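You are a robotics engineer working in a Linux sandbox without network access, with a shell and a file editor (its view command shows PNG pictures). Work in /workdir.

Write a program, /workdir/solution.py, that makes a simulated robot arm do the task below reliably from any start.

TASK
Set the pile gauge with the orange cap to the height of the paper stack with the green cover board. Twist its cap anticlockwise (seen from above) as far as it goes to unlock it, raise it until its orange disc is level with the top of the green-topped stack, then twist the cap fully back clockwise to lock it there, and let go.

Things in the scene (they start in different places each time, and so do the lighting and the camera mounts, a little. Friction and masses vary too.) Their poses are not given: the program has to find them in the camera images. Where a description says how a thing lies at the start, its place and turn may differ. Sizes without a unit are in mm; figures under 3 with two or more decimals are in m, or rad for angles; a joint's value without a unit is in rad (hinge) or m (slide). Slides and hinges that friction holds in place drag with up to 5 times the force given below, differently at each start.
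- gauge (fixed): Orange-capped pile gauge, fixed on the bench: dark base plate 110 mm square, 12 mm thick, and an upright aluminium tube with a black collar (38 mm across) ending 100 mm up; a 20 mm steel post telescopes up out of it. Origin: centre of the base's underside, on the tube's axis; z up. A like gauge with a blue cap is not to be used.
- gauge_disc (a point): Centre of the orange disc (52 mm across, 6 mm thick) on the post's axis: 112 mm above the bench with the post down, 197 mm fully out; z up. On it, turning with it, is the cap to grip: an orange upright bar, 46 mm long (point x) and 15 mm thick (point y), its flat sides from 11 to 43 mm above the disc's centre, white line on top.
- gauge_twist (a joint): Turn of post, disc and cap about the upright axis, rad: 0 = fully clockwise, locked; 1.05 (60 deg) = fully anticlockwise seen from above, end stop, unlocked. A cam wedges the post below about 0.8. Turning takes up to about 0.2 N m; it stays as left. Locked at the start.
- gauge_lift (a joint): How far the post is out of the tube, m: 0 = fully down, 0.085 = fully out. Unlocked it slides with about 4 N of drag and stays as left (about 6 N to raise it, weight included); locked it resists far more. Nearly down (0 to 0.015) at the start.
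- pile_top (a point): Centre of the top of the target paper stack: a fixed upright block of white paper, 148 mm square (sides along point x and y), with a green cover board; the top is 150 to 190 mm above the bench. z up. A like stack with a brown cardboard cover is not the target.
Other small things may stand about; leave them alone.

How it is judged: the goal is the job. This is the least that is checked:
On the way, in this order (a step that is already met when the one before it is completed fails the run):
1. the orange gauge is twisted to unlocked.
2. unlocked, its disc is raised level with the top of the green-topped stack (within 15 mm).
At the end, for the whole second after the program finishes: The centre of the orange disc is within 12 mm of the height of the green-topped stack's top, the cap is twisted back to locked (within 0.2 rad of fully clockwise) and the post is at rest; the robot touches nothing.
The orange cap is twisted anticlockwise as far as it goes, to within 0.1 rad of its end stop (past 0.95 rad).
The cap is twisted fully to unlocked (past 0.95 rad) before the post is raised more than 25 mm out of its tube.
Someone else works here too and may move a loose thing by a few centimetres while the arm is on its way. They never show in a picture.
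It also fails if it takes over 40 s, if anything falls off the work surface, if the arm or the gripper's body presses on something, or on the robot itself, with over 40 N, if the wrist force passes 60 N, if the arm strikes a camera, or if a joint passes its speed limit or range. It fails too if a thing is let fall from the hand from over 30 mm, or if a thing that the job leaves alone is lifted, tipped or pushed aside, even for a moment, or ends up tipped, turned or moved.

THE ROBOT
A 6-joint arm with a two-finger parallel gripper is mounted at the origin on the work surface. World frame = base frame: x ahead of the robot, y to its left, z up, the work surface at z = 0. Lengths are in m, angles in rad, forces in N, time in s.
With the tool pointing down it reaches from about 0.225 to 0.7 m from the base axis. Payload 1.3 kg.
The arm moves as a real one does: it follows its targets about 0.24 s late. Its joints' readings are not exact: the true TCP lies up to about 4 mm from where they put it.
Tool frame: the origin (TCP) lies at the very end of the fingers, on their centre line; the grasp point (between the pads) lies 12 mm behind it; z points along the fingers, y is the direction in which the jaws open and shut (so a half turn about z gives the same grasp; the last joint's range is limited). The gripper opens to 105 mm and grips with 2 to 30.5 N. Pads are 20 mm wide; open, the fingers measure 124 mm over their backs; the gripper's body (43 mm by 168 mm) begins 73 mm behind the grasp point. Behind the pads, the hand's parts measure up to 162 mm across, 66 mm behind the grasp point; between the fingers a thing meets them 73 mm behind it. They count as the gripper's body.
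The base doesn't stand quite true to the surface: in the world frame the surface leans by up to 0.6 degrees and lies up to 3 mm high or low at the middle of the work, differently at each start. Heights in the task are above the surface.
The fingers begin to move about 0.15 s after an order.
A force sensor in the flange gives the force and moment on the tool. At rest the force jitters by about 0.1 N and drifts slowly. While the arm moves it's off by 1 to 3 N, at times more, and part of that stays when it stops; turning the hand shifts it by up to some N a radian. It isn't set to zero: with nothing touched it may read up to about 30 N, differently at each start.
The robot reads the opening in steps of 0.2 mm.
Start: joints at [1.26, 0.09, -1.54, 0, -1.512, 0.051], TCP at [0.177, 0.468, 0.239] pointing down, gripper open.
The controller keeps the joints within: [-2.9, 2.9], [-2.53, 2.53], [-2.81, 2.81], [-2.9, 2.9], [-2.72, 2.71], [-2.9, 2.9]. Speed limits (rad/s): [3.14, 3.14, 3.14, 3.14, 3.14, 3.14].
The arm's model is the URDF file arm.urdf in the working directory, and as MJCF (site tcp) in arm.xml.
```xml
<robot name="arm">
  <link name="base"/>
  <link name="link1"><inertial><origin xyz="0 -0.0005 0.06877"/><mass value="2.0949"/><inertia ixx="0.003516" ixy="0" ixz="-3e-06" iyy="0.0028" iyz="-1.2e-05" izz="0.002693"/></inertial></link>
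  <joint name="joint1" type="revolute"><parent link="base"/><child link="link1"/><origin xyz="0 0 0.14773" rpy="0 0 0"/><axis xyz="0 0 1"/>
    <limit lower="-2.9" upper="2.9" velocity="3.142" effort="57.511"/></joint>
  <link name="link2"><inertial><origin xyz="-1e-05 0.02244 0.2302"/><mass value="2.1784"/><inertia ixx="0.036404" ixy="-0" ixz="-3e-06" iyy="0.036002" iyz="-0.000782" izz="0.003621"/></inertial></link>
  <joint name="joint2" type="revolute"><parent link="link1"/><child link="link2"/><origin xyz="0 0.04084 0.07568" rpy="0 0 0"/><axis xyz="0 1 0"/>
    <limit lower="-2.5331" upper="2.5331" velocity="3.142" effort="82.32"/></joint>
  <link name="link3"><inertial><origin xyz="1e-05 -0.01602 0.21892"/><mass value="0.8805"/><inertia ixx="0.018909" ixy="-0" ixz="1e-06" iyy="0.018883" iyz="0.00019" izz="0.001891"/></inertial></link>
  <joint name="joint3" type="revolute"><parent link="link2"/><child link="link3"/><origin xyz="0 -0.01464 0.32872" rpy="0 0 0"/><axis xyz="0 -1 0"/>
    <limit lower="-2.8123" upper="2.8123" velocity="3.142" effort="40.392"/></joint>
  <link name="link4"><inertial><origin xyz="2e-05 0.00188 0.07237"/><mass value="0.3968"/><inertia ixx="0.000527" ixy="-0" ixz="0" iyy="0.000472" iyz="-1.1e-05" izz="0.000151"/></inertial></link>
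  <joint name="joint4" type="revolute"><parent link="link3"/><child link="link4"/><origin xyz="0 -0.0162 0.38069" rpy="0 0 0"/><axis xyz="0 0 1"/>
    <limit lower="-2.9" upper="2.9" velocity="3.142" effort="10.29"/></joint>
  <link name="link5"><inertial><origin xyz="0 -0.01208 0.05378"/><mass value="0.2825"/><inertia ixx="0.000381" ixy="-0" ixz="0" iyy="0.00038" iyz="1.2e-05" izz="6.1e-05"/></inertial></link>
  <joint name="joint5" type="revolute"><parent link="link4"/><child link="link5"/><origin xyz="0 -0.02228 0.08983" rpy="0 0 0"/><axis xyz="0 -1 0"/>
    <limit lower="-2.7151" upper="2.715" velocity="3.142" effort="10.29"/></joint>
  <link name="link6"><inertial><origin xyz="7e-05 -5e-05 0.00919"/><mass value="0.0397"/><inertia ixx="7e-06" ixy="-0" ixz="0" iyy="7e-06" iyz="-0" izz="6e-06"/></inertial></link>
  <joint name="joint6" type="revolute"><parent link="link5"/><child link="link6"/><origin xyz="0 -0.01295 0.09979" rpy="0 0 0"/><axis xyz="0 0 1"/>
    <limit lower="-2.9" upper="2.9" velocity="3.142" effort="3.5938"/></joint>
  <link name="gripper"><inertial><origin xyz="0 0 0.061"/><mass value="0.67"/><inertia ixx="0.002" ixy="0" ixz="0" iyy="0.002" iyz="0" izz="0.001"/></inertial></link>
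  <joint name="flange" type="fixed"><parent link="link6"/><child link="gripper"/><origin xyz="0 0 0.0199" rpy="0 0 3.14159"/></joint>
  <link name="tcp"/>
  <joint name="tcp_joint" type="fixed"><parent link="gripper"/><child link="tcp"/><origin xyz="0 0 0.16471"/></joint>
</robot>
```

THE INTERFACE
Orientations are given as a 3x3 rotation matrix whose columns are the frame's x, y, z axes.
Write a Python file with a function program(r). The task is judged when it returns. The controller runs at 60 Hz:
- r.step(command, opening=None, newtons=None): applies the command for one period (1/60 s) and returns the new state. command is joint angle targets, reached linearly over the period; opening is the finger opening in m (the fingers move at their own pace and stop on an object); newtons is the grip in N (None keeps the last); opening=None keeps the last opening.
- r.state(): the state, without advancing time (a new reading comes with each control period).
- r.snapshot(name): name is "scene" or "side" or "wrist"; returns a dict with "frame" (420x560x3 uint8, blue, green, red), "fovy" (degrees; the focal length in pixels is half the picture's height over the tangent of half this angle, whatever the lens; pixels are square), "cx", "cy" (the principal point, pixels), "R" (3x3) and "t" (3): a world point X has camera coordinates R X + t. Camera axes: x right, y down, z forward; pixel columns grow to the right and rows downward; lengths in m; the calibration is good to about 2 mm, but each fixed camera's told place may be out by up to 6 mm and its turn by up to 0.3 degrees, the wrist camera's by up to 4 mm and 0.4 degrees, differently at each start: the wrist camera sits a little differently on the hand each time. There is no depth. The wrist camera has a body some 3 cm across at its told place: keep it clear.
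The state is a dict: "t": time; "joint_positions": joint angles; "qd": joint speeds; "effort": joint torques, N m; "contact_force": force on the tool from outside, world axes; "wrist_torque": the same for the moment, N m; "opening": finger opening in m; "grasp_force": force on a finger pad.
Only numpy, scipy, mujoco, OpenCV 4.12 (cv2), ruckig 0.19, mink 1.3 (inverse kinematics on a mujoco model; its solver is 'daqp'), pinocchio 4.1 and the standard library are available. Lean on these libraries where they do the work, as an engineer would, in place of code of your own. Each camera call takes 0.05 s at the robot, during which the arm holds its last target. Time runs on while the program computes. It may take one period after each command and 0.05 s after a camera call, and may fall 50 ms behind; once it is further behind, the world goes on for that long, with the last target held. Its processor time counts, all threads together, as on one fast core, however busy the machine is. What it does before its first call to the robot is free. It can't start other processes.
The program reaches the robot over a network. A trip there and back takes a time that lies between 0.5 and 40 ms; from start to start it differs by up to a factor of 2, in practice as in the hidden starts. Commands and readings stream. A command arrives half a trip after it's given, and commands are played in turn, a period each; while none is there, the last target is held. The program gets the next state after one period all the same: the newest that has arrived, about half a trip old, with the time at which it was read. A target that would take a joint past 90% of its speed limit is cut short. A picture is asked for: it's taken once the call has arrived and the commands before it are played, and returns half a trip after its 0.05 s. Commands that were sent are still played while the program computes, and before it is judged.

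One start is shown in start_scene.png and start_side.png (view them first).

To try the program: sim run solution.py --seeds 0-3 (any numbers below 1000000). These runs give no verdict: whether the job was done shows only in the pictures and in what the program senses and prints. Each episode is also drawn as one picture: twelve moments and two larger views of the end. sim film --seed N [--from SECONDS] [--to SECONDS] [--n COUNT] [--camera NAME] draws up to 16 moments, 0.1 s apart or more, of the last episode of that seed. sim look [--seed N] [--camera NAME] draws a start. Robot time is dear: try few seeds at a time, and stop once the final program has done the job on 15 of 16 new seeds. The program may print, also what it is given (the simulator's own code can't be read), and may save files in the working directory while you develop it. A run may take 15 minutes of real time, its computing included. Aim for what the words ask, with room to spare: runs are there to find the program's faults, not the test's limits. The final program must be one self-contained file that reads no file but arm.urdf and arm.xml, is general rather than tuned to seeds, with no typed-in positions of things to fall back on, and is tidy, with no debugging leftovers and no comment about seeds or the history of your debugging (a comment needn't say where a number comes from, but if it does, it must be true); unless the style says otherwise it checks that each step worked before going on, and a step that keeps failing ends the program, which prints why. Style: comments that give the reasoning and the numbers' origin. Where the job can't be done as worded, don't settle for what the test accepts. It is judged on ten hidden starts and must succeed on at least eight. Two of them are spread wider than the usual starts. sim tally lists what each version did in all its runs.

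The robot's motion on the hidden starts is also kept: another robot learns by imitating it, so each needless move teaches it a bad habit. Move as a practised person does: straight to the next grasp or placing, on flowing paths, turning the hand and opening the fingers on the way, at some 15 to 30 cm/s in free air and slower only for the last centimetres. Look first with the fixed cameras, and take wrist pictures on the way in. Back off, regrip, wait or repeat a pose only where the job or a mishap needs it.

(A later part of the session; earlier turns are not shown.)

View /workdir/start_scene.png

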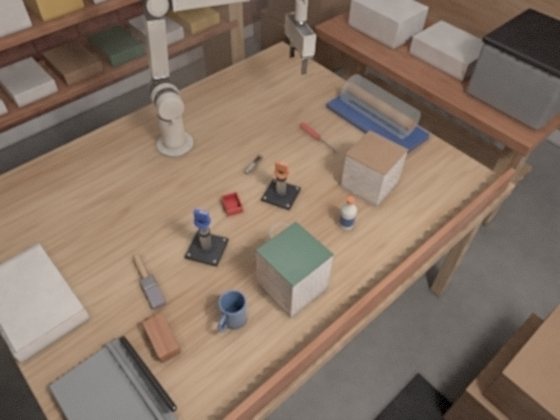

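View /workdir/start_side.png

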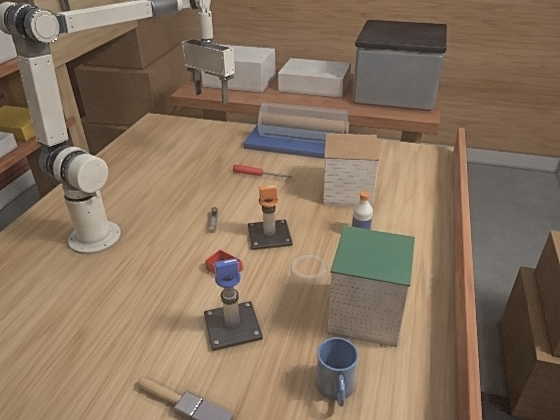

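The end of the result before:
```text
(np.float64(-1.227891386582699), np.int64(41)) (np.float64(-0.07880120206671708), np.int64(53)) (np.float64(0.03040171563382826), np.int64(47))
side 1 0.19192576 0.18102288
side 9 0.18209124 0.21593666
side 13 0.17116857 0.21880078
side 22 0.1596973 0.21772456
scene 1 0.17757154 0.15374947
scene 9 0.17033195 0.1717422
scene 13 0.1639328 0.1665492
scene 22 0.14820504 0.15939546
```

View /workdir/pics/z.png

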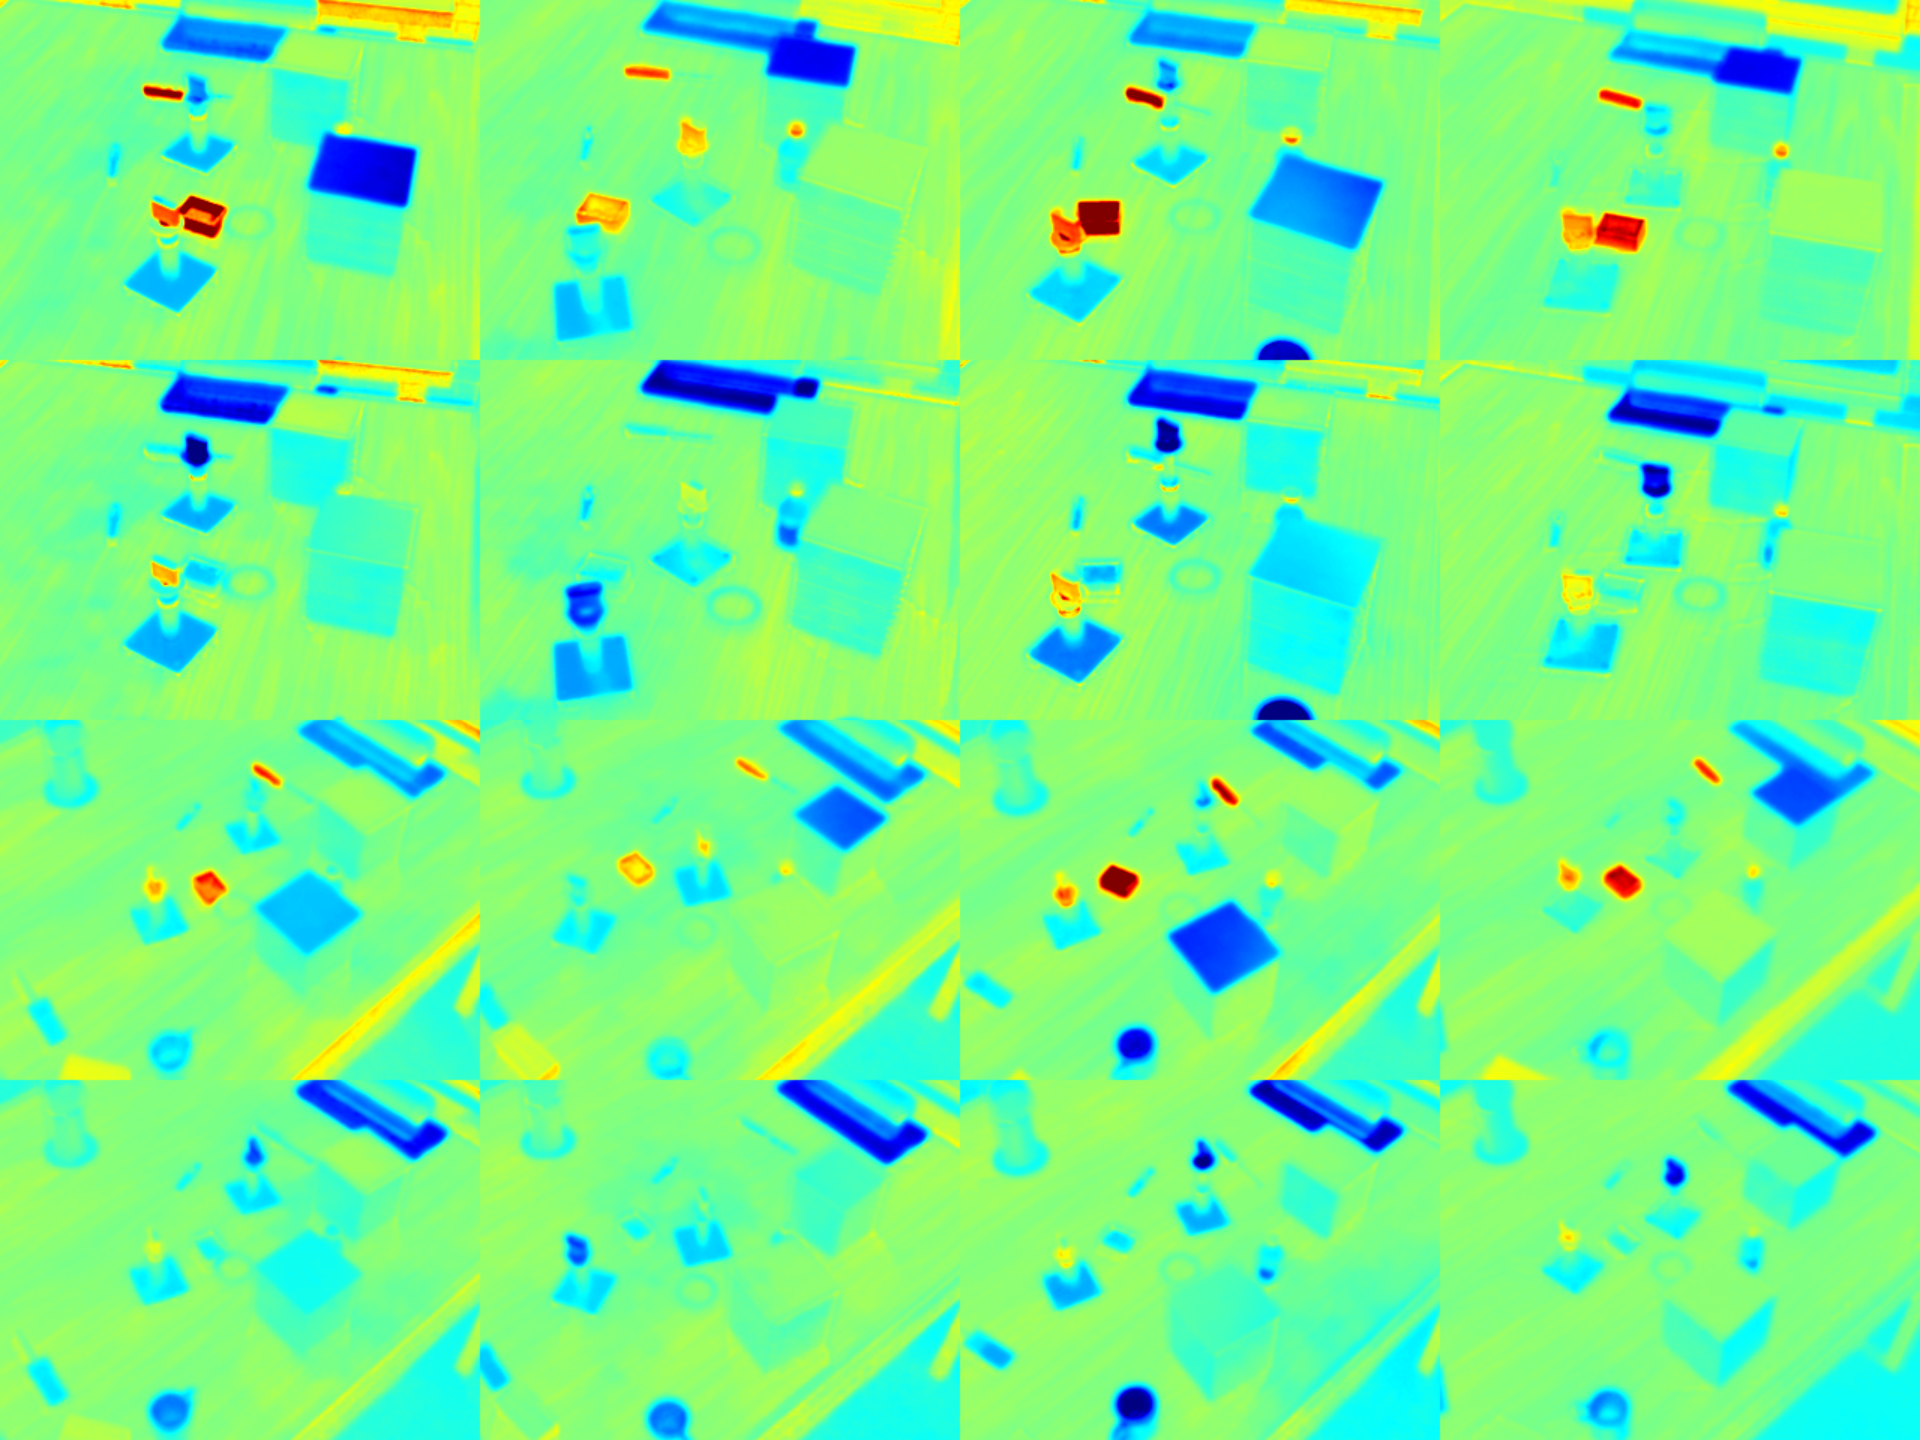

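```bash
cd /workdir; cat > vis.py <<'E'
import cv2
import numpy as np
from scipy.spatial.transform import Rotation

cv2.setNumThreads(1)

PLATE_HALF, PLATE_TOP = 0.055, 0.012
DISC_RADIUS, DISC_HALF, DISC_DOWN = 0.026, 0.003, 0.112
BAR_HALF_X, BAR_HALF_Y, BAR_BOTTOM, BAR_TOP = 0.023, 0.0075, 0.011, 0.043
STACK_HALF = 0.074
BOARD = 0.002

class Failure(Exception):
    pass

def turn(yaw):
    c, s = np.cos(yaw), np.sin(yaw)
    return np.array([[c, -s, 0], [s, c, 0], [0, 0, 1.0]])

def ramp(x, low, high):
    return np.clip((x - low) / (high - low), 0, 1)

def sample(image, pixels):
    pixels = np.asarray(pixels, np.float32)
    return cv2.remap(image, pixels[..., 0], pixels[..., 1], cv2.INTER_LINEAR, borderMode=cv2.BORDER_CONSTANT)

class View:
    def __init__(self, r, name):
        shot = r.snapshot(name)
        self.name = name
        self.image = shot["frame"].astype(np.float32)
        self.focal = self.image.shape[0] / 2 / np.tan(np.radians(shot["fovy"]) / 2)
        self.centre = np.array([shot["cx"], shot["cy"]])
        self.R, self.t = np.array(shot["R"]), np.array(shot["t"])
        self.eye = -self.R.T @ self.t
        rows = self.image[self.image.shape[0] // 4::6, ::6].reshape(-1, 3) + 1
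        rg, gb = np.median(rows[:, 2] / rows[:, 1]), np.median(rows[:, 1] / rows[:, 0])
        self.wood = np.log([rg, gb])
        self.contrast = {"green": np.array([0, 1, -1.0]), "paper": np.array([rg * gb, 0, -1.0]),
                         "plate": np.array([1, 0, -1.0]), "orange": np.array([0, -rg, 1.0])}

    def project(self, points, error=np.zeros(6)):
        c = points @ self.R.T + self.t
        c = c @ cv2.Rodrigues(error[3:])[0].T + error[:3]
        return self.focal * c[..., :2] / c[..., 2:] + self.centre

    def colours(self, points):
        pixels = self.project(points)
        bgr = sample(self.image, pixels)
        seen = bgr.sum(-1) > 0
        log = np.log(bgr + 4)
        a = (log[..., 2] - log[..., 1] - self.wood[0]) * seen
        b = (log[..., 1] - log[..., 0] - self.wood[1]) * seen
        return {"orange": ramp(a, 0.04, 0.16) * ramp(b - 0.0 * a, -0.08, -0.02),
                "plate": ramp(-a - b, 0.08, 0.2) * ramp(a + b, -0.75, -0.6),
                "green": ramp(-a, 0.1, 0.2) * ramp(b - a, -0.03, 0.06)}

CELL = 0.004
def bench_grid(z):
    x, y = np.meshgrid(np.arange(0.1, 0.95, CELL), np.arange(-0.6, 0.6, CELL))
    return np.stack([x, y, np.full_like(x, z)], -1)

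def patch_map(views, z, colour, size):
    n = int(size / CELL) | 1
    return [cv2.blur(v.colours(bench_grid(z))[colour].astype(np.float32), (n, n)) for v in views]

def rough(views):
    cap = patch_map(views, 0.135, "orange", 0.04)
    plate = patch_map(views, PLATE_TOP, "plate", 0.09)
    score = (cap[0]+.05) * (cap[1]+.2) * (plate[0]+plate[1])/2
    i = np.unravel_index(score.argmax(), score.shape)
    g = bench_grid(0)[i][:2]
    sc2=score.copy(); sc2[max(0,i[0]-15):i[0]+15,max(0,i[1]-15):i[1]+15]=0
    top = patch_map(views, 0.17, "green", 0.13)
    s = top[0]+top[1]
    j = np.unravel_index(s.argmax(), s.shape)
    return g, bench_grid(0)[j][:2], (score[i], sc2.max(), cap[0][i],cap[1][i],plate[0][i],plate[1][i], top[0][j], top[1][j])
E
cat > t1.py <<'E'
import pickle,time
from vis import *
np.set_printoptions(precision=3,suppress=True,linewidth=200)
class R:
    def __init__(s,d): s.d=d
    def snapshot(s,n): return s.d[n]
ims=[]
for i in range(24):
    r=R(pickle.load(open(f'data/s{i}.pkl','rb')));t=time.time()
    V=[View(r,n) for n in('side','scene')]
    g,s,q=rough(V);print(i,g,s,np.array(q),round(time.time()-t,3))
    im=r.d['side']['frame'].copy()
    for p in ([*g,.135],[*g,.012],[*s,.17]): cv2.circle(im,tuple(V[0].project(np.array(p)).astype(int)),3,(0,255,255),-1)
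    ims.append(im[100:380,140:460])
cv2.imwrite('pics/z.png',np.vstack([np.hstack(ims[j*6:j*6+6]) for j in range(4)]))
E
python t1.py
```

View /workdir/pics/z.png

```text
0 [0.484 0.056] [0.68  0.288] [0.932 0.045 0.948 0.901 0.925 0.771 1.    1.   ] 0.21
1 [ 0.484 -0.1  ] [0.76  0.052] [0.71  0.05  0.855 0.727 0.892 0.799 0.993 0.912] 0.204
2 [ 0.448 -0.164] [0.636 0.408] [0.883 0.068 0.904 0.869 0.877 0.854 1.    1.   ] 0.151
3 [ 0.42  -0.164] [ 0.7   -0.008] [1.006 0.21  0.94  0.944 0.919 0.859 1.    1.   ] 0.133
4 [0.472 0.128] [0.616 0.38 ] [0.757 0.028 0.969 0.941 0.809 0.494 1.    1.   ] 0.145
5 [ 0.412 -0.14 ] [0.748 0.044] [0.938 0.117 0.938 0.91  0.909 0.802 1.    0.72 ] 0.159
6 [ 0.428 -0.184] [ 0.72  -0.076] [0.905 0.127 0.935 0.863 0.929 0.8   1.    1.   ] 0.135
7 [0.496 0.068] [0.68  0.292] [0.781 0.053 0.972 0.864 0.888 0.549 1.    1.   ] 0.13
8 [ 0.408 -0.3  ] [ 0.708 -0.144] [0.929 0.075 0.949 0.83  0.902 0.903 0.998 0.994] 0.136
9 [0.52  0.076] [0.668 0.344] [0.445 0.068 0.912 0.349 0.784 0.901 1.    1.   ] 0.128
10 [0.452 0.108] [ 0.748 -0.136] [0.533 0.058 0.957 0.858 0.801 0.2   0.991 0.984] 0.123
11 [ 0.54  -0.236] [0.712 0.296] [0.704 0.014 0.699 0.863 0.898 0.871 0.945 0.835] 0.1
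12 [ 0.46  -0.128] [0.768 0.012] [0.831 0.13  0.913 0.802 0.893 0.83  0.997 0.999] 0.095
13 [ 0.428 -0.168] [ 0.756 -0.044] [0.934 0.125 0.982 0.859 0.865 0.844 0.96  0.993] 0.099
14 [0.456 0.096] [ 0.728 -0.112] [0.615 0.045 0.977 0.898 0.854 0.236 1.    1.   ] 0.098
15 [0.484 0.112] [0.64  0.312] [0.896 0.1   0.962 0.938 0.847 0.71  1.    1.   ] 0.1
16 [ 0.444 -0.172] [0.724 0.008] [0.861 0.239 0.911 0.816 0.947 0.816 1.    1.   ] 0.084
17 [0.452 0.108] [ 0.668 -0.068] [0.898 0.069 0.869 0.872 0.943 0.88  0.993 0.9  ] 0.09
18 [ 0.48  -0.204] [0.62  0.404] [0.616 0.058 0.902 0.537 0.906 0.851 1.    1.   ] 0.08
19 [ 0.448 -0.16 ] [0.628 0.4  ] [0.956 0.038 0.924 0.925 0.935 0.809 1.    1.   ] 0.092
20 [ 0.432 -0.196] [0.712 0.016] [0.865 0.15  0.903 0.793 0.954 0.873 1.    0.999] 0.088
21 [0.452 0.272] [0.716 0.068] [0.856 0.112 0.932 0.855 0.884 0.768 1.    1.   ] 0.1
22 [ 0.452 -0.112] [0.62  0.392] [0.862 0.076 0.968 0.865 0.899 0.691 1.    0.999] 0.105
23 [0.408 0.196] [0.56  0.408] [0.868 0.069 0.925 0.922 0.898 0.688 0.999 0.999] 0.077
```

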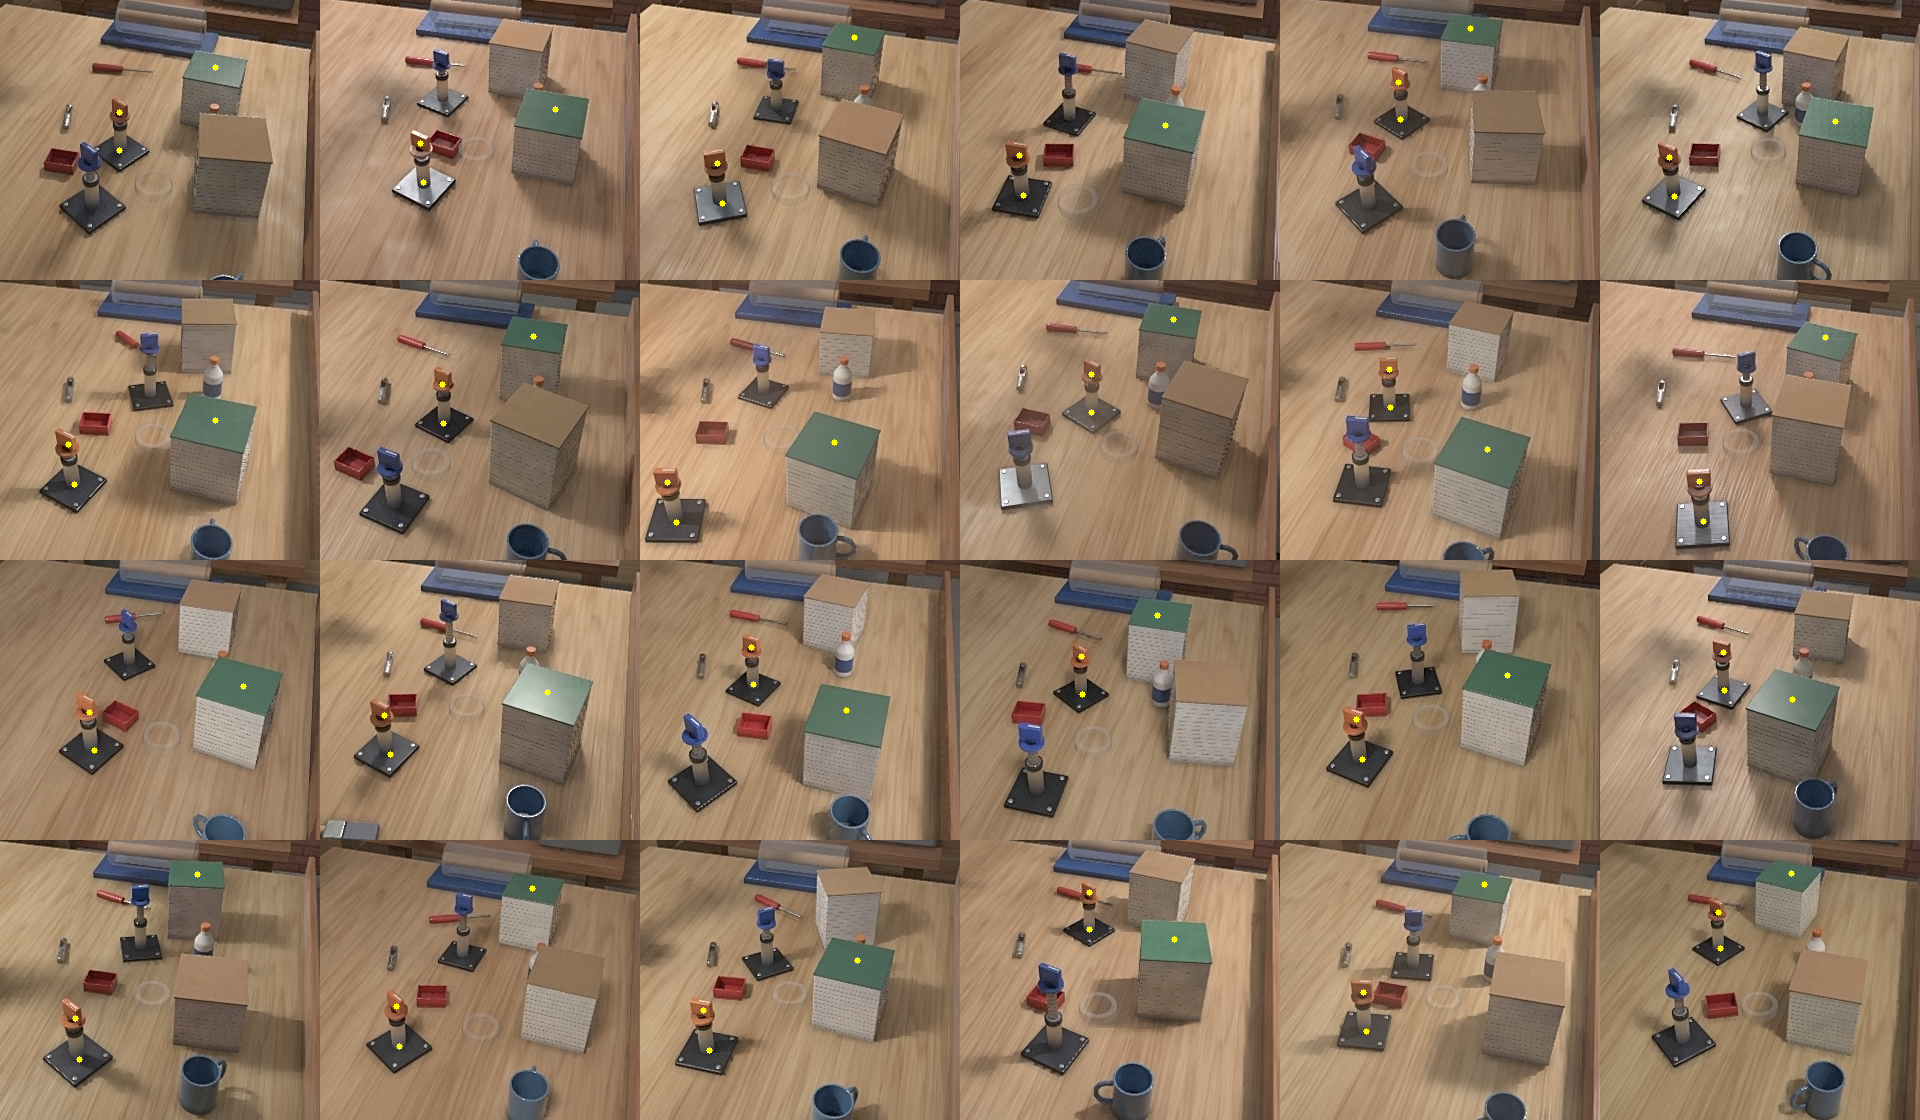

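```bash
cd /workdir; cat > vis.py <<'E'
import cv2
import numpy as np
from scipy.optimize import least_squares

cv2.setNumThreads(1)

PLATE_HALF, PLATE_TOP = 0.055, 0.012
DISC_RADIUS, DISC_HALF, DISC_DOWN = 0.026, 0.003, 0.112
BAR_HALF_X, BAR_HALF_Y, BAR_BOTTOM, BAR_TOP = 0.023, 0.0075, 0.011, 0.043
STACK_HALF = 0.074
BOARD = 0.002

class Failure(Exception):
    pass

def turn(yaw):
    c, s = np.cos(yaw), np.sin(yaw)
    return np.array([[c, -s, 0], [s, c, 0], [0, 0, 1.0]])

def ramp(x, low, high):
    return np.clip((x - low) / (high - low), 0, 1)

def sample(image, pixels):
    return cv2.remap(image, pixels.astype(np.float32), None, cv2.INTER_LINEAR, borderMode=cv2.BORDER_CONSTANT)

class View:
    def __init__(self, r, name):
        shot = r.snapshot(name)
        self.name = name
        self.image = shot["frame"].astype(np.float32)
        self.focal = self.image.shape[0] / 2 / np.tan(np.radians(shot["fovy"]) / 2)
        self.centre = np.array([shot["cx"], shot["cy"]])
        self.R, self.t = np.array(shot["R"]), np.array(shot["t"])
        self.eye = -self.R.T @ self.t
        rows = self.image[self.image.shape[0] // 4::6, ::6].reshape(-1, 3) + 1
        rg, gb = np.median(rows[:, 2] / rows[:, 1]), np.median(rows[:, 1] / rows[:, 0])
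        self.wood = np.log([rg, gb])
        self.contrast = {"green": np.array([0, 1, -1.0]), "paper": np.array([rg * gb, 0, -1.0]),
                         "plate": np.array([1, 0, -1.0]), "orange": np.array([0, -rg, 1.0])}

    def project(self, points, error=np.zeros(6)):
        c = (points @ self.R.T + self.t) @ cv2.Rodrigues(error[3:])[0].T + error[:3]
        return self.focal * c[..., :2] / c[..., 2:] + self.centre

    def likeness(self, colour, pixels):
        bgr = sample(self.image, pixels)
        log = np.log(bgr + 4)
        a = log[..., 2] - log[..., 1] - np.float32(self.wood[0])
        b = log[..., 1] - log[..., 0] - np.float32(self.wood[1])
        if colour == "orange":
            like = ramp(a, 0.04, 0.16) * ramp(b, -0.08, -0.02)
        elif colour == "green":
            like = ramp(-a, 0.1, 0.2) * ramp(b - a, -0.03, 0.06)
        else:
            like = ramp(-a - b, 0.08, 0.2) * ramp(a + b, -0.75, -0.6)
        return like * (bgr[..., 2] > 0)

def locate(views):
    cell = 0.006
    x, y = np.meshgrid(np.arange(0.15, 0.95, cell), np.arange(-0.6, 0.6, cell))
    def cover(colour, z, size):
        points = np.stack([x, y, np.full_like(x, z)], -1)
        n = int(size / cell) | 1
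        return [cv2.blur(v.likeness(colour, v.project(points)), (n, n)) for v in views]
    def peak(score, least, what):
        i = score.argmax()
        if score.flat[i] < least:
            raise Failure(f"the fixed cameras don't show the {what}")
        return np.array([x.flat[i], y.flat[i]])
    cap, plate = cover("orange", 0.135, 0.04), cover("plate", PLATE_TOP, 0.09)
    gauge = peak((cap[0] + 0.05) * (cap[1] + 0.2) * (plate[0] + plate[1]) / 2, 0.1, "orange gauge")
    return gauge, peak(sum(cover("green", 0.17, 0.14)), 0.6, "green stack")

def box(half_x, half_y, bottom, top):
    return np.array([[sx * half_x, sy * half_y, z] for z in (bottom, top) for sx, sy in ((1, 1), (-1, 1), (-1, -1), (1, -1))])

def ring(radius, z, n=24):
    a = np.arange(n) * 2 * np.pi / n
    return np.stack([radius * np.cos(a), radius * np.sin(a), np.full(n, z)], -1)

PLATE = box(PLATE_HALF, PLATE_HALF, 0, PLATE_TOP)
COVER = box(STACK_HALF, STACK_HALF, -BOARD, 0)
BAR = box(BAR_HALF_X, BAR_HALF_Y, BAR_BOTTOM, BAR_TOP)
DISC = np.vstack([ring(DISC_RADIUS, -DISC_HALF), ring(DISC_RADIUS, DISC_HALF)])

def best_yaw(views, colour, solids, place, period, slack=5):
    yaws = np.arange(0, period, np.radians(7.5))
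    score = np.zeros(len(yaws))
    for view in views:
        middle = view.project(place)
        half = int(view.focal * np.linalg.norm(np.vstack(solids), axis=1).max() / np.linalg.norm(place - view.eye) * 1.1) + 1
        span = np.arange(-half - slack, half + slack + 1)
        like = view.likeness(colour, middle + np.dstack(np.meshgrid(span, span))) - 0.5
        for i, yaw in enumerate(yaws):
            mask = np.zeros((2 * half + 1,) * 2, np.uint8)
            for solid in solids:
                outline = (view.project(solid @ turn(yaw).T + place) - middle + half) * 16
                cv2.fillConvexPoly(mask, cv2.convexHull(outline.astype(np.int32)), 255, cv2.LINE_AA, 4)
            score[i] += cv2.matchTemplate(like, mask.astype(np.float32), cv2.TM_CCORR).max()
    return yaws[score.argmax()]

GAUGE_XY, PLATE_YAW, CAP_YAW, LIFT = slice(0, 2), 2, 3, 4
STACK_XY, STACK_YAW, HEIGHT = slice(5, 7), 7, 8
BENCH = slice(9, 12)
CAMERA = {"side": slice(12, 18), "scene": slice(18, 24), "wrist": slice(24, 30)}

class Scene:
    def __init__(self, views):
        gauge, stack = locate(views)
        x = np.zeros(30)
        x[GAUGE_XY], x[STACK_XY], x[LIFT], x[HEIGHT] = gauge, stack, 0.0075, 0.17
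        x[PLATE_YAW] = best_yaw(views, "plate", [PLATE], np.r_[gauge, 0], np.pi / 2)
        x[CAP_YAW] = best_yaw(views, "orange", [BAR, DISC], np.r_[gauge, DISC_DOWN + x[LIFT]], np.pi)
        x[STACK_YAW] = best_yaw(views, "green", [COVER], np.r_[stack, x[HEIGHT]], np.pi / 2)
        self.x, self.guess = x, x.copy()
        self.spread = np.r_[0.02, 0.02, 0.3, 0.3, 0.01, 0.03, 0.03, 0.3, 0.03, 0.002, 0.004, 0.004,
                            [0.003] * 3, [0.002] * 3, [0.003] * 3, [0.002] * 3, [0.002] * 3, [0.003] * 3]
        self.edges = {}

    def place(self, part, points, x):
        xy, yaw, z = {"plate": (x[GAUGE_XY], x[PLATE_YAW], 0), "cap": (x[GAUGE_XY], x[CAP_YAW], DISC_DOWN + x[LIFT]),
                      "cover": (x[STACK_XY], x[STACK_YAW], x[HEIGHT]), "foot": (x[STACK_XY], x[STACK_YAW], 0)}[part]
        offset, slope_x, slope_y = x[BENCH]
        lean = np.array([[1, 0, -slope_x], [0, 1, -slope_y], [slope_x, slope_y, 1]])
        middle = np.array([0.5, 0, 0])
        return (points @ turn(yaw).T + (np.array([xy[0], xy[1], z]) - middle)) @ lean.T + (middle + (0, 0, offset))

    def pixels(self, view, part, points, x):
        return view.project(self.place(part, points, x), x[CAMERA[view.name]])

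    def outline(self, view, part, solid):
        """ silhouette pieces (start, end) in the part's frame, anticlockwise """
        px = self.pixels(view, part, solid, self.x)
        hull = cv2.convexHull(px.astype(np.float32), returnPoints=False).ravel()
        pieces = []
        for i, j in zip(hull, np.roll(hull, -1)):
            length = np.linalg.norm(px[j] - px[i])
            if length < 2:
                continue
            n = max(1, int(length / (14 if view.name=="wrist" else 8)))
            u = np.linspace(0.08, 0.92, n + 1)[:, None]
            p = solid[i] + u * (solid[j] - solid[i])
            pieces += list(zip(p[:-1], p[1:]))
        return np.array(pieces)

    def inside(self, view, part, solid, pixels, margin):
        hull = cv2.convexHull(self.pixels(view, part, solid, self.x).astype(np.float32))
        return np.array([cv2.pointPolygonTest(hull, (float(u), float(v)), True) > -margin for u, v in pixels])

    def measure(self, view, reach):
        tube = np.vstack([ring(0.019, PLATE_TOP, 8), ring(DISC_RADIUS, DISC_DOWN + self.x[LIFT], 8), ring(DISC_RADIUS, DISC_DOWN + self.x[LIFT] + BAR_TOP, 8)])
        wanted = [("plate", PLATE, "plate", ("plate", tube)), ("cap", BAR, "orange", ("cap", DISC)), ("cap", DISC, "orange", ("cap", BAR))]
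        if view.name != "wrist":
            wanted += [("cover", COVER, "green", None), ("foot", box(STACK_HALF, STACK_HALF, 0, self.x[HEIGHT] - 0.01), "paper", ("cover", COVER))]
        found = []
        for part, solid, colour, hider in wanted:
            pieces = self.outline(view, part, solid)
            ends = self.pixels(view, part, pieces, self.x)
            middle, along = ends.mean(1), ends[:, 1] - ends[:, 0]
            normal = np.stack([along[:, 1], -along[:, 0]], -1) / np.linalg.norm(along, axis=1)[:, None]
            keep = ((middle > reach + 4) & (middle < np.array(view.image.shape[1::-1]) - reach - 4)).all(1)
            if hider:
                keep &= ~self.inside(view, *hider, middle, 2)
            across = np.arange(-reach - 1.5, reach + 1.6, 0.5)
            grid = (middle[:, None, None] + across[:, None, None] * normal[:, None, None]
                    + np.linspace(-0.45, 0.45, 7)[:, None] * along[:, None, None])
            profile = (sample(view.image, grid.reshape(len(middle), -1, 2)) @ view.contrast[colour]).reshape(grid.shape[:3]).mean(2)
            fall = profile[:, :-4] - profile[:, 4:]
            k = np.clip(fall.argmax(1), 1, fall.shape[1] - 2)
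            before, at, after = (fall[np.arange(len(k)), k + d] for d in (-1, 0, 1))
            keep &= (at > 2.5) & (at >= before) & (at >= after)
            shift = across[k + 2] + 0.25 * (after - before) / np.maximum(2 * at - before - after, 1e-6)
            noise = (0.6 if view.name == "scene" else 0.4) + 3 / np.maximum(at, 1)
            found.append((part, pieces.mean(1)[keep], (middle + shift[:, None] * normal)[keep], (normal / noise[:, None])[keep]))
        self.edges[view] = found

    def misfit(self, x):
        return np.concatenate([((self.pixels(view, part, points, x) - seen) * normal).sum(1)
                               for view, found in self.edges.items() for part, points, seen, normal in found])

    def adjust(self):
        misfit = self.misfit(self.x)
        jac = np.stack([(self.misfit(self.x + d) - misfit) / 1e-2 for d in np.diag(self.spread * 1e-2)], 1)
        step, prior = np.zeros(len(self.x)), (self.x - self.guess) / self.spread
        for scale in (8, 4, 2, 1.5, 1.5, 1.5):
            weighted = jac.T / (1 + ((misfit + jac @ step) / scale) ** 2)
            self.information = weighted @ jac + np.eye(len(step))
            step = -np.linalg.solve(self.information, weighted @ misfit + prior)
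        self.x = self.x + step * self.spread

    def fit(self, views, reaches):
        for reach in reaches:
            for view in views:
                self.measure(view, reach)
            self.adjust()
E
cat > t1.py <<'E'
import pickle,time,sys
from vis import *
np.set_printoptions(precision=1,suppress=True,linewidth=200)
class R:
    def __init__(s,d): s.d=d
    def snapshot(s,n): return s.d[n]
def draw(S,v,k=4,crop=None):
    im=cv2.resize(v.image.astype('u1'),None,fx=k,fy=k,interpolation=cv2.INTER_CUBIC)
    for part,pts,seen,n in S.edges[v]:
        for a,b in zip(S.pixels(v,part,pts,S.x),seen):
            cv2.circle(im,tuple(((b+.5)*k).astype(int)),2,(255,0,255),-1);cv2.circle(im,tuple(((a+.5)*k).astype(int)),1,(0,255,255),-1)
    return im
if __name__=="__main__":
  ims=[]
  for i in range(24):
    r=R(pickle.load(open(f'data/s{i}.pkl','rb')));t=time.process_time()
    V=[View(r,n) for n in('side','scene')]
    S=Scene(V);t1=time.process_time();S.fit(V,(8,5,3,2.5));x=S.x;t2=time.process_time()
    sd=np.sqrt(np.diag(np.linalg.inv(S.information)))*S.spread
    one=[]
    for v in V:
        T=Scene(V);T.fit([v],(8,5,3,2.5));one.append([T.x[HEIGHT]*1e3,T.x[LIFT]*1e3])
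    print(i,'H %.1f±%.1f L %.1f±%.1f'%(x[HEIGHT]*1e3,sd[HEIGHT]*1e3,x[LIFT]*1e3,sd[LIFT]*1e3),np.array(one).T.ravel(),'yaw',np.degrees([S.guess[3],x[3],x[2]]),x[BENCH]*1e3,x[12:24]*1e3,'rms %.2f'%np.median(abs(S.misfit(x))),'t %.2f %.2f'%(t1-t,t2-t1))
    if i in (1,9,11,18): ims.append(np.hstack([draw(S,v,3)[330:1020,450:1350] for v in V]))
  cv2.imwrite('pics/z.png',np.vstack(ims[:2]));cv2.imwrite('pics/z2.png',np.vstack(ims[2:]))
E
OMP_NUM_THREADS=1 python t1.py
```

View /workdir/pics/z.png

```text
0 H 152.1±1.5 L 5.7±1.1 [152.7 147.9   7.1  10.3] yaw [142.5 140.3  62.7] [-0.4 -0.6  4.8] [ 3.4  1.5 -0.2  0.3  1.7 -1.1 -2.2 -2.4  1.9  2.1 -1.3  0.8] rms 0.89 t 0.53 0.33
1 H 150.9±1.1 L 7.6±1.1 [150.8 150.9   6.7  -9.1] yaw [157.5 156.9  70.9] [-0.3 -0.8  7.8] [ 0.2  2.2  1.7  0.2  0.7  0.6 -0.  -1.7 -1.2  1.5 -0.  -1.1] rms 0.89 t 0.57 0.27
2 H 168.6±1.2 L 1.9±1.2 [171.2 161.4   4.6  -9.4] yaw [30.  21.3 30.6] [-0.2 -3.9  2.5] [-1.9 -0.7  0.6 -0.5 -0.5  2.   1.3  1.6 -0.5  0.2  0.9 -2.1] rms 0.84 t 0.31 0.16
3 H 166.2±1.1 L 9.6±1.1 [166.5 164.5  10.8   7.9] yaw [165.  172.1   4.7] [ 0.  -0.4  5.6] [ 1.5 -0.   0.2  0.9  0.8 -0.3 -1.4 -0.8  0.6  0.9 -0.6 -0. ] rms 0.64 t 0.38 0.24
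4 H 165.1±1.2 L 13.8±1.1 [165.2 163.   14.1  15.2] yaw [142.5 144.3  59.4] [-0.7 -3.   0.7] [ 1.9  1.6  1.1 -0.1  0.7 -0.7 -1.2 -1.4  0.8  1.3 -1.1  1.2] rms 0.49 t 0.34 0.19
5 H 155.2±1.2 L 5.2±1.1 [156.2 155.3   6.1  -1.9] yaw [157.5 159.3  76.1] [0.  1.  8.7] [ 0.3 -1.2  1.5  2.   0.8 -0.7 -1.1  0.7 -0.6  0.1 -0.7 -0.3] rms 0.96 t 0.35 0.17
6 H 160.1±1.0 L 7.9±1.0 [160.2 157.7   7.6   6.7] yaw [150.  151.4  71.4] [ 1.3 -0.2  7.3] [-0.3 -0.6 -1.2  1.4 -0.  -1.1  0.5 -1.6 -0.9  1.9  0.6  0.5] rms 0.57 t 0.37 0.17
7 H 174.8±1.9 L 12.5±1.1 [177.4 209.   12.3  12.6] yaw [142.5 152.6  69.7] [-0.  -3.3  2.3] [ 2.1 -1.2  1.9  1.2  0.9  0.1 -2.9  0.1 -0.3  0.3 -2.2  0.2] rms 0.60 t 0.43 0.24
8 H 153.7±1.1 L -1.4±1.0 [155.  149.    0.2  -6.1] yaw [172.5 180.6  13.7] [0.3 1.6 8.1] [ 1.4 -2.5  0.1  2.4  1.7 -1.4 -2.   0.9  0.7  0.4 -1.5  0.3] rms 0.62 t 0.47 0.24
9 H 161.0±1.5 L 9.7±1.1 [171.7 158.2  10.   10.4] yaw [135.  149.9  64.3] [-1.2  0.4  3.6] [ 0.3  0.3  1.3  0.7  0.4 -0.9 -0.5  1.2  1.1 -0.6 -0.4  0.5] rms 0.59 t 0.38 0.23
10 H 153.9±1.1 L 3.6±1.1 [153.5 152.4   3.3   7.5] yaw [ 0.  -8.7 19.3] [ 0.8 -1.4  4.5] [-2.8 -2.1 -0.5  1.8 -1.5 -0.5  1.9  1.7 -1.2 -0.5  1.5  0.3] rms 0.57 t 0.35 0.17
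11 H 147.8±2.0 L 5.4±1.2 [150.4 146.7   5.7   0.1] yaw [22.5 20.1 19. ] [-1.6 -5.3  3.4] [ 0.3  1.3  3.5 -0.2 -0.7  0.6 -1.1  1.  -0.5  0.  -0.2 -0. ] rms 0.75 t 0.33 0.18
12 H 173.8±1.0 L 11.8±1.1 [174.5 166.2  12.5  12.4] yaw [150.  153.1  67.8] [-1.4 -4.9  6.9] [-1.8 -0.6  1.9  1.9 -1.1 -1.5  0.5  3.2  0.5 -1.   0.2  1.5] rms 0.62 t 0.35 0.17
13 H 178.7±1.2 L -7.0±1.1 [179.7 176.2  -3.2 -10.1] yaw [157.5 149.3  73.9] [ 0.1 -1.6  8.9] [-1.4 -0.7  1.9  2.2  0.  -0.6  0.   0.8 -1.9  0.2 -0.4  0.1] rms 0.82 t 0.40 0.18
14 H 167.3±1.1 L 9.7±1.1 [166.6 167.2   8.6  13. ] yaw [150.  150.8  72.9] [1.5 4.2 5.6] [-0.2  1.2 -3.6 -0.2  0.5 -0.9  2.1 -3.6  0.3  2.9  1.9 -0.3] rms 0.45 t 0.38 0.18
15 H 177.9±1.2 L -5.3±1.0 [179.7 174.6  -4.7   0.8] yaw [150.  145.9  58.4] [-0.4 -3.9  4.2] [ 0.1  0.9  0.3  0.4 -0.6 -0.   0.2 -0.5  0.5  0.9  0.5  0.4] rms 0.52 t 0.50 0.30
16 H 179.3±1.0 L -1.7±1.0 [179.6 174.4  -0.6  -8.5] yaw [157.5 160.5  79.4] [-1.3 -2.9  7.2] [-1.8  2.3  1.   0.2 -0.2 -0.3  1.9  0.4  0.2  0.7  0.8 -0.1] rms 0.68 t 0.54 0.30
17 H 168.9±1.3 L 5.9±1.1 [169.1 168.2   5.2   6.6] yaw [150.  158.7  81.3] [0.2 4.3 6.9] [-0.1 -0.8  0.3  1.2  0.6 -1.3 -0.2  0.4 -0.4  0.1  0.3 -0.1] rms 0.88 t 0.53 0.27
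18 H 175.7±1.3 L 9.0±1.1 [191.6 170.5  10.2  -1.7] yaw [142.5 147.3  61.6] [-0.4  1.8  8.5] [-1.8 -1.5  0.5  1.6  0.3 -0.3  0.7  2.6  0.1 -0.8  0.4 -1. ] rms 0.53 t 0.51 0.32
19 H 167.0±1.0 L 3.6±1.1 [168.5 164.2   5.   -7.3] yaw [142.5 145.7  59.9] [-1.1 -0.1  7.6] [ 1.2  1.5  1.4  0.2  1.4 -0.1 -1.1 -0.3  0.9  1.  -0.7 -0.8] rms 0.56 t 0.51 0.33
20 H 160.8±1.0 L -4.0±1.0 [161.1 159.2  -3.6  -6.8] yaw [165.  173.    2.4] [-1.3  0.7  5. ] [-1.4  1.8  2.4  0.1  0.1 -0.6  0.9  0.8 -0.5 -0.2  0.2 -0.1] rms 0.60 t 0.40 0.19
Traceback (most recent call last):
  File "/workdir/t1.py", line 18, in <module>
    S=Scene(V);t1=time.process_time();S.fit(V,(8,5,3,2.5));x=S.x;t2=time.process_time()
                                      ~~~~~^^^^^^^^^^^^^^^
  File "/workdir/vis.py", line 194, in fit
    self.measure(view, reach)
    ~~~~~~~~~~~~^^^^^^^^^^^^^
  File "/workdir/vis.py", line 158, in measure
    ends = self.pixels(view, part, pieces, self.x)
  File "/workdir/vis.py", line 129, in pixels
    return view.project(self.place(part, points, x), x[CAMERA[view.name]])
                        ~~~~~~~~~~^^^^^^^^^^^^^^^^^
  File "/workdir/vis.py", line 126, in place
    return (points @ turn(yaw).T + (np.array([xy[0], xy[1], z]) - middle)) @ lean.T + (middle + (0, 0, offset))
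            ~~~~~~~^~~~~~~~~~~~~
ValueError: matmul: Input operand 1 has a mismatch in its core dimension 0, with gufunc signature (n?,k),(k,m?)->(n?,m?) (size 3 is different from 0)
```

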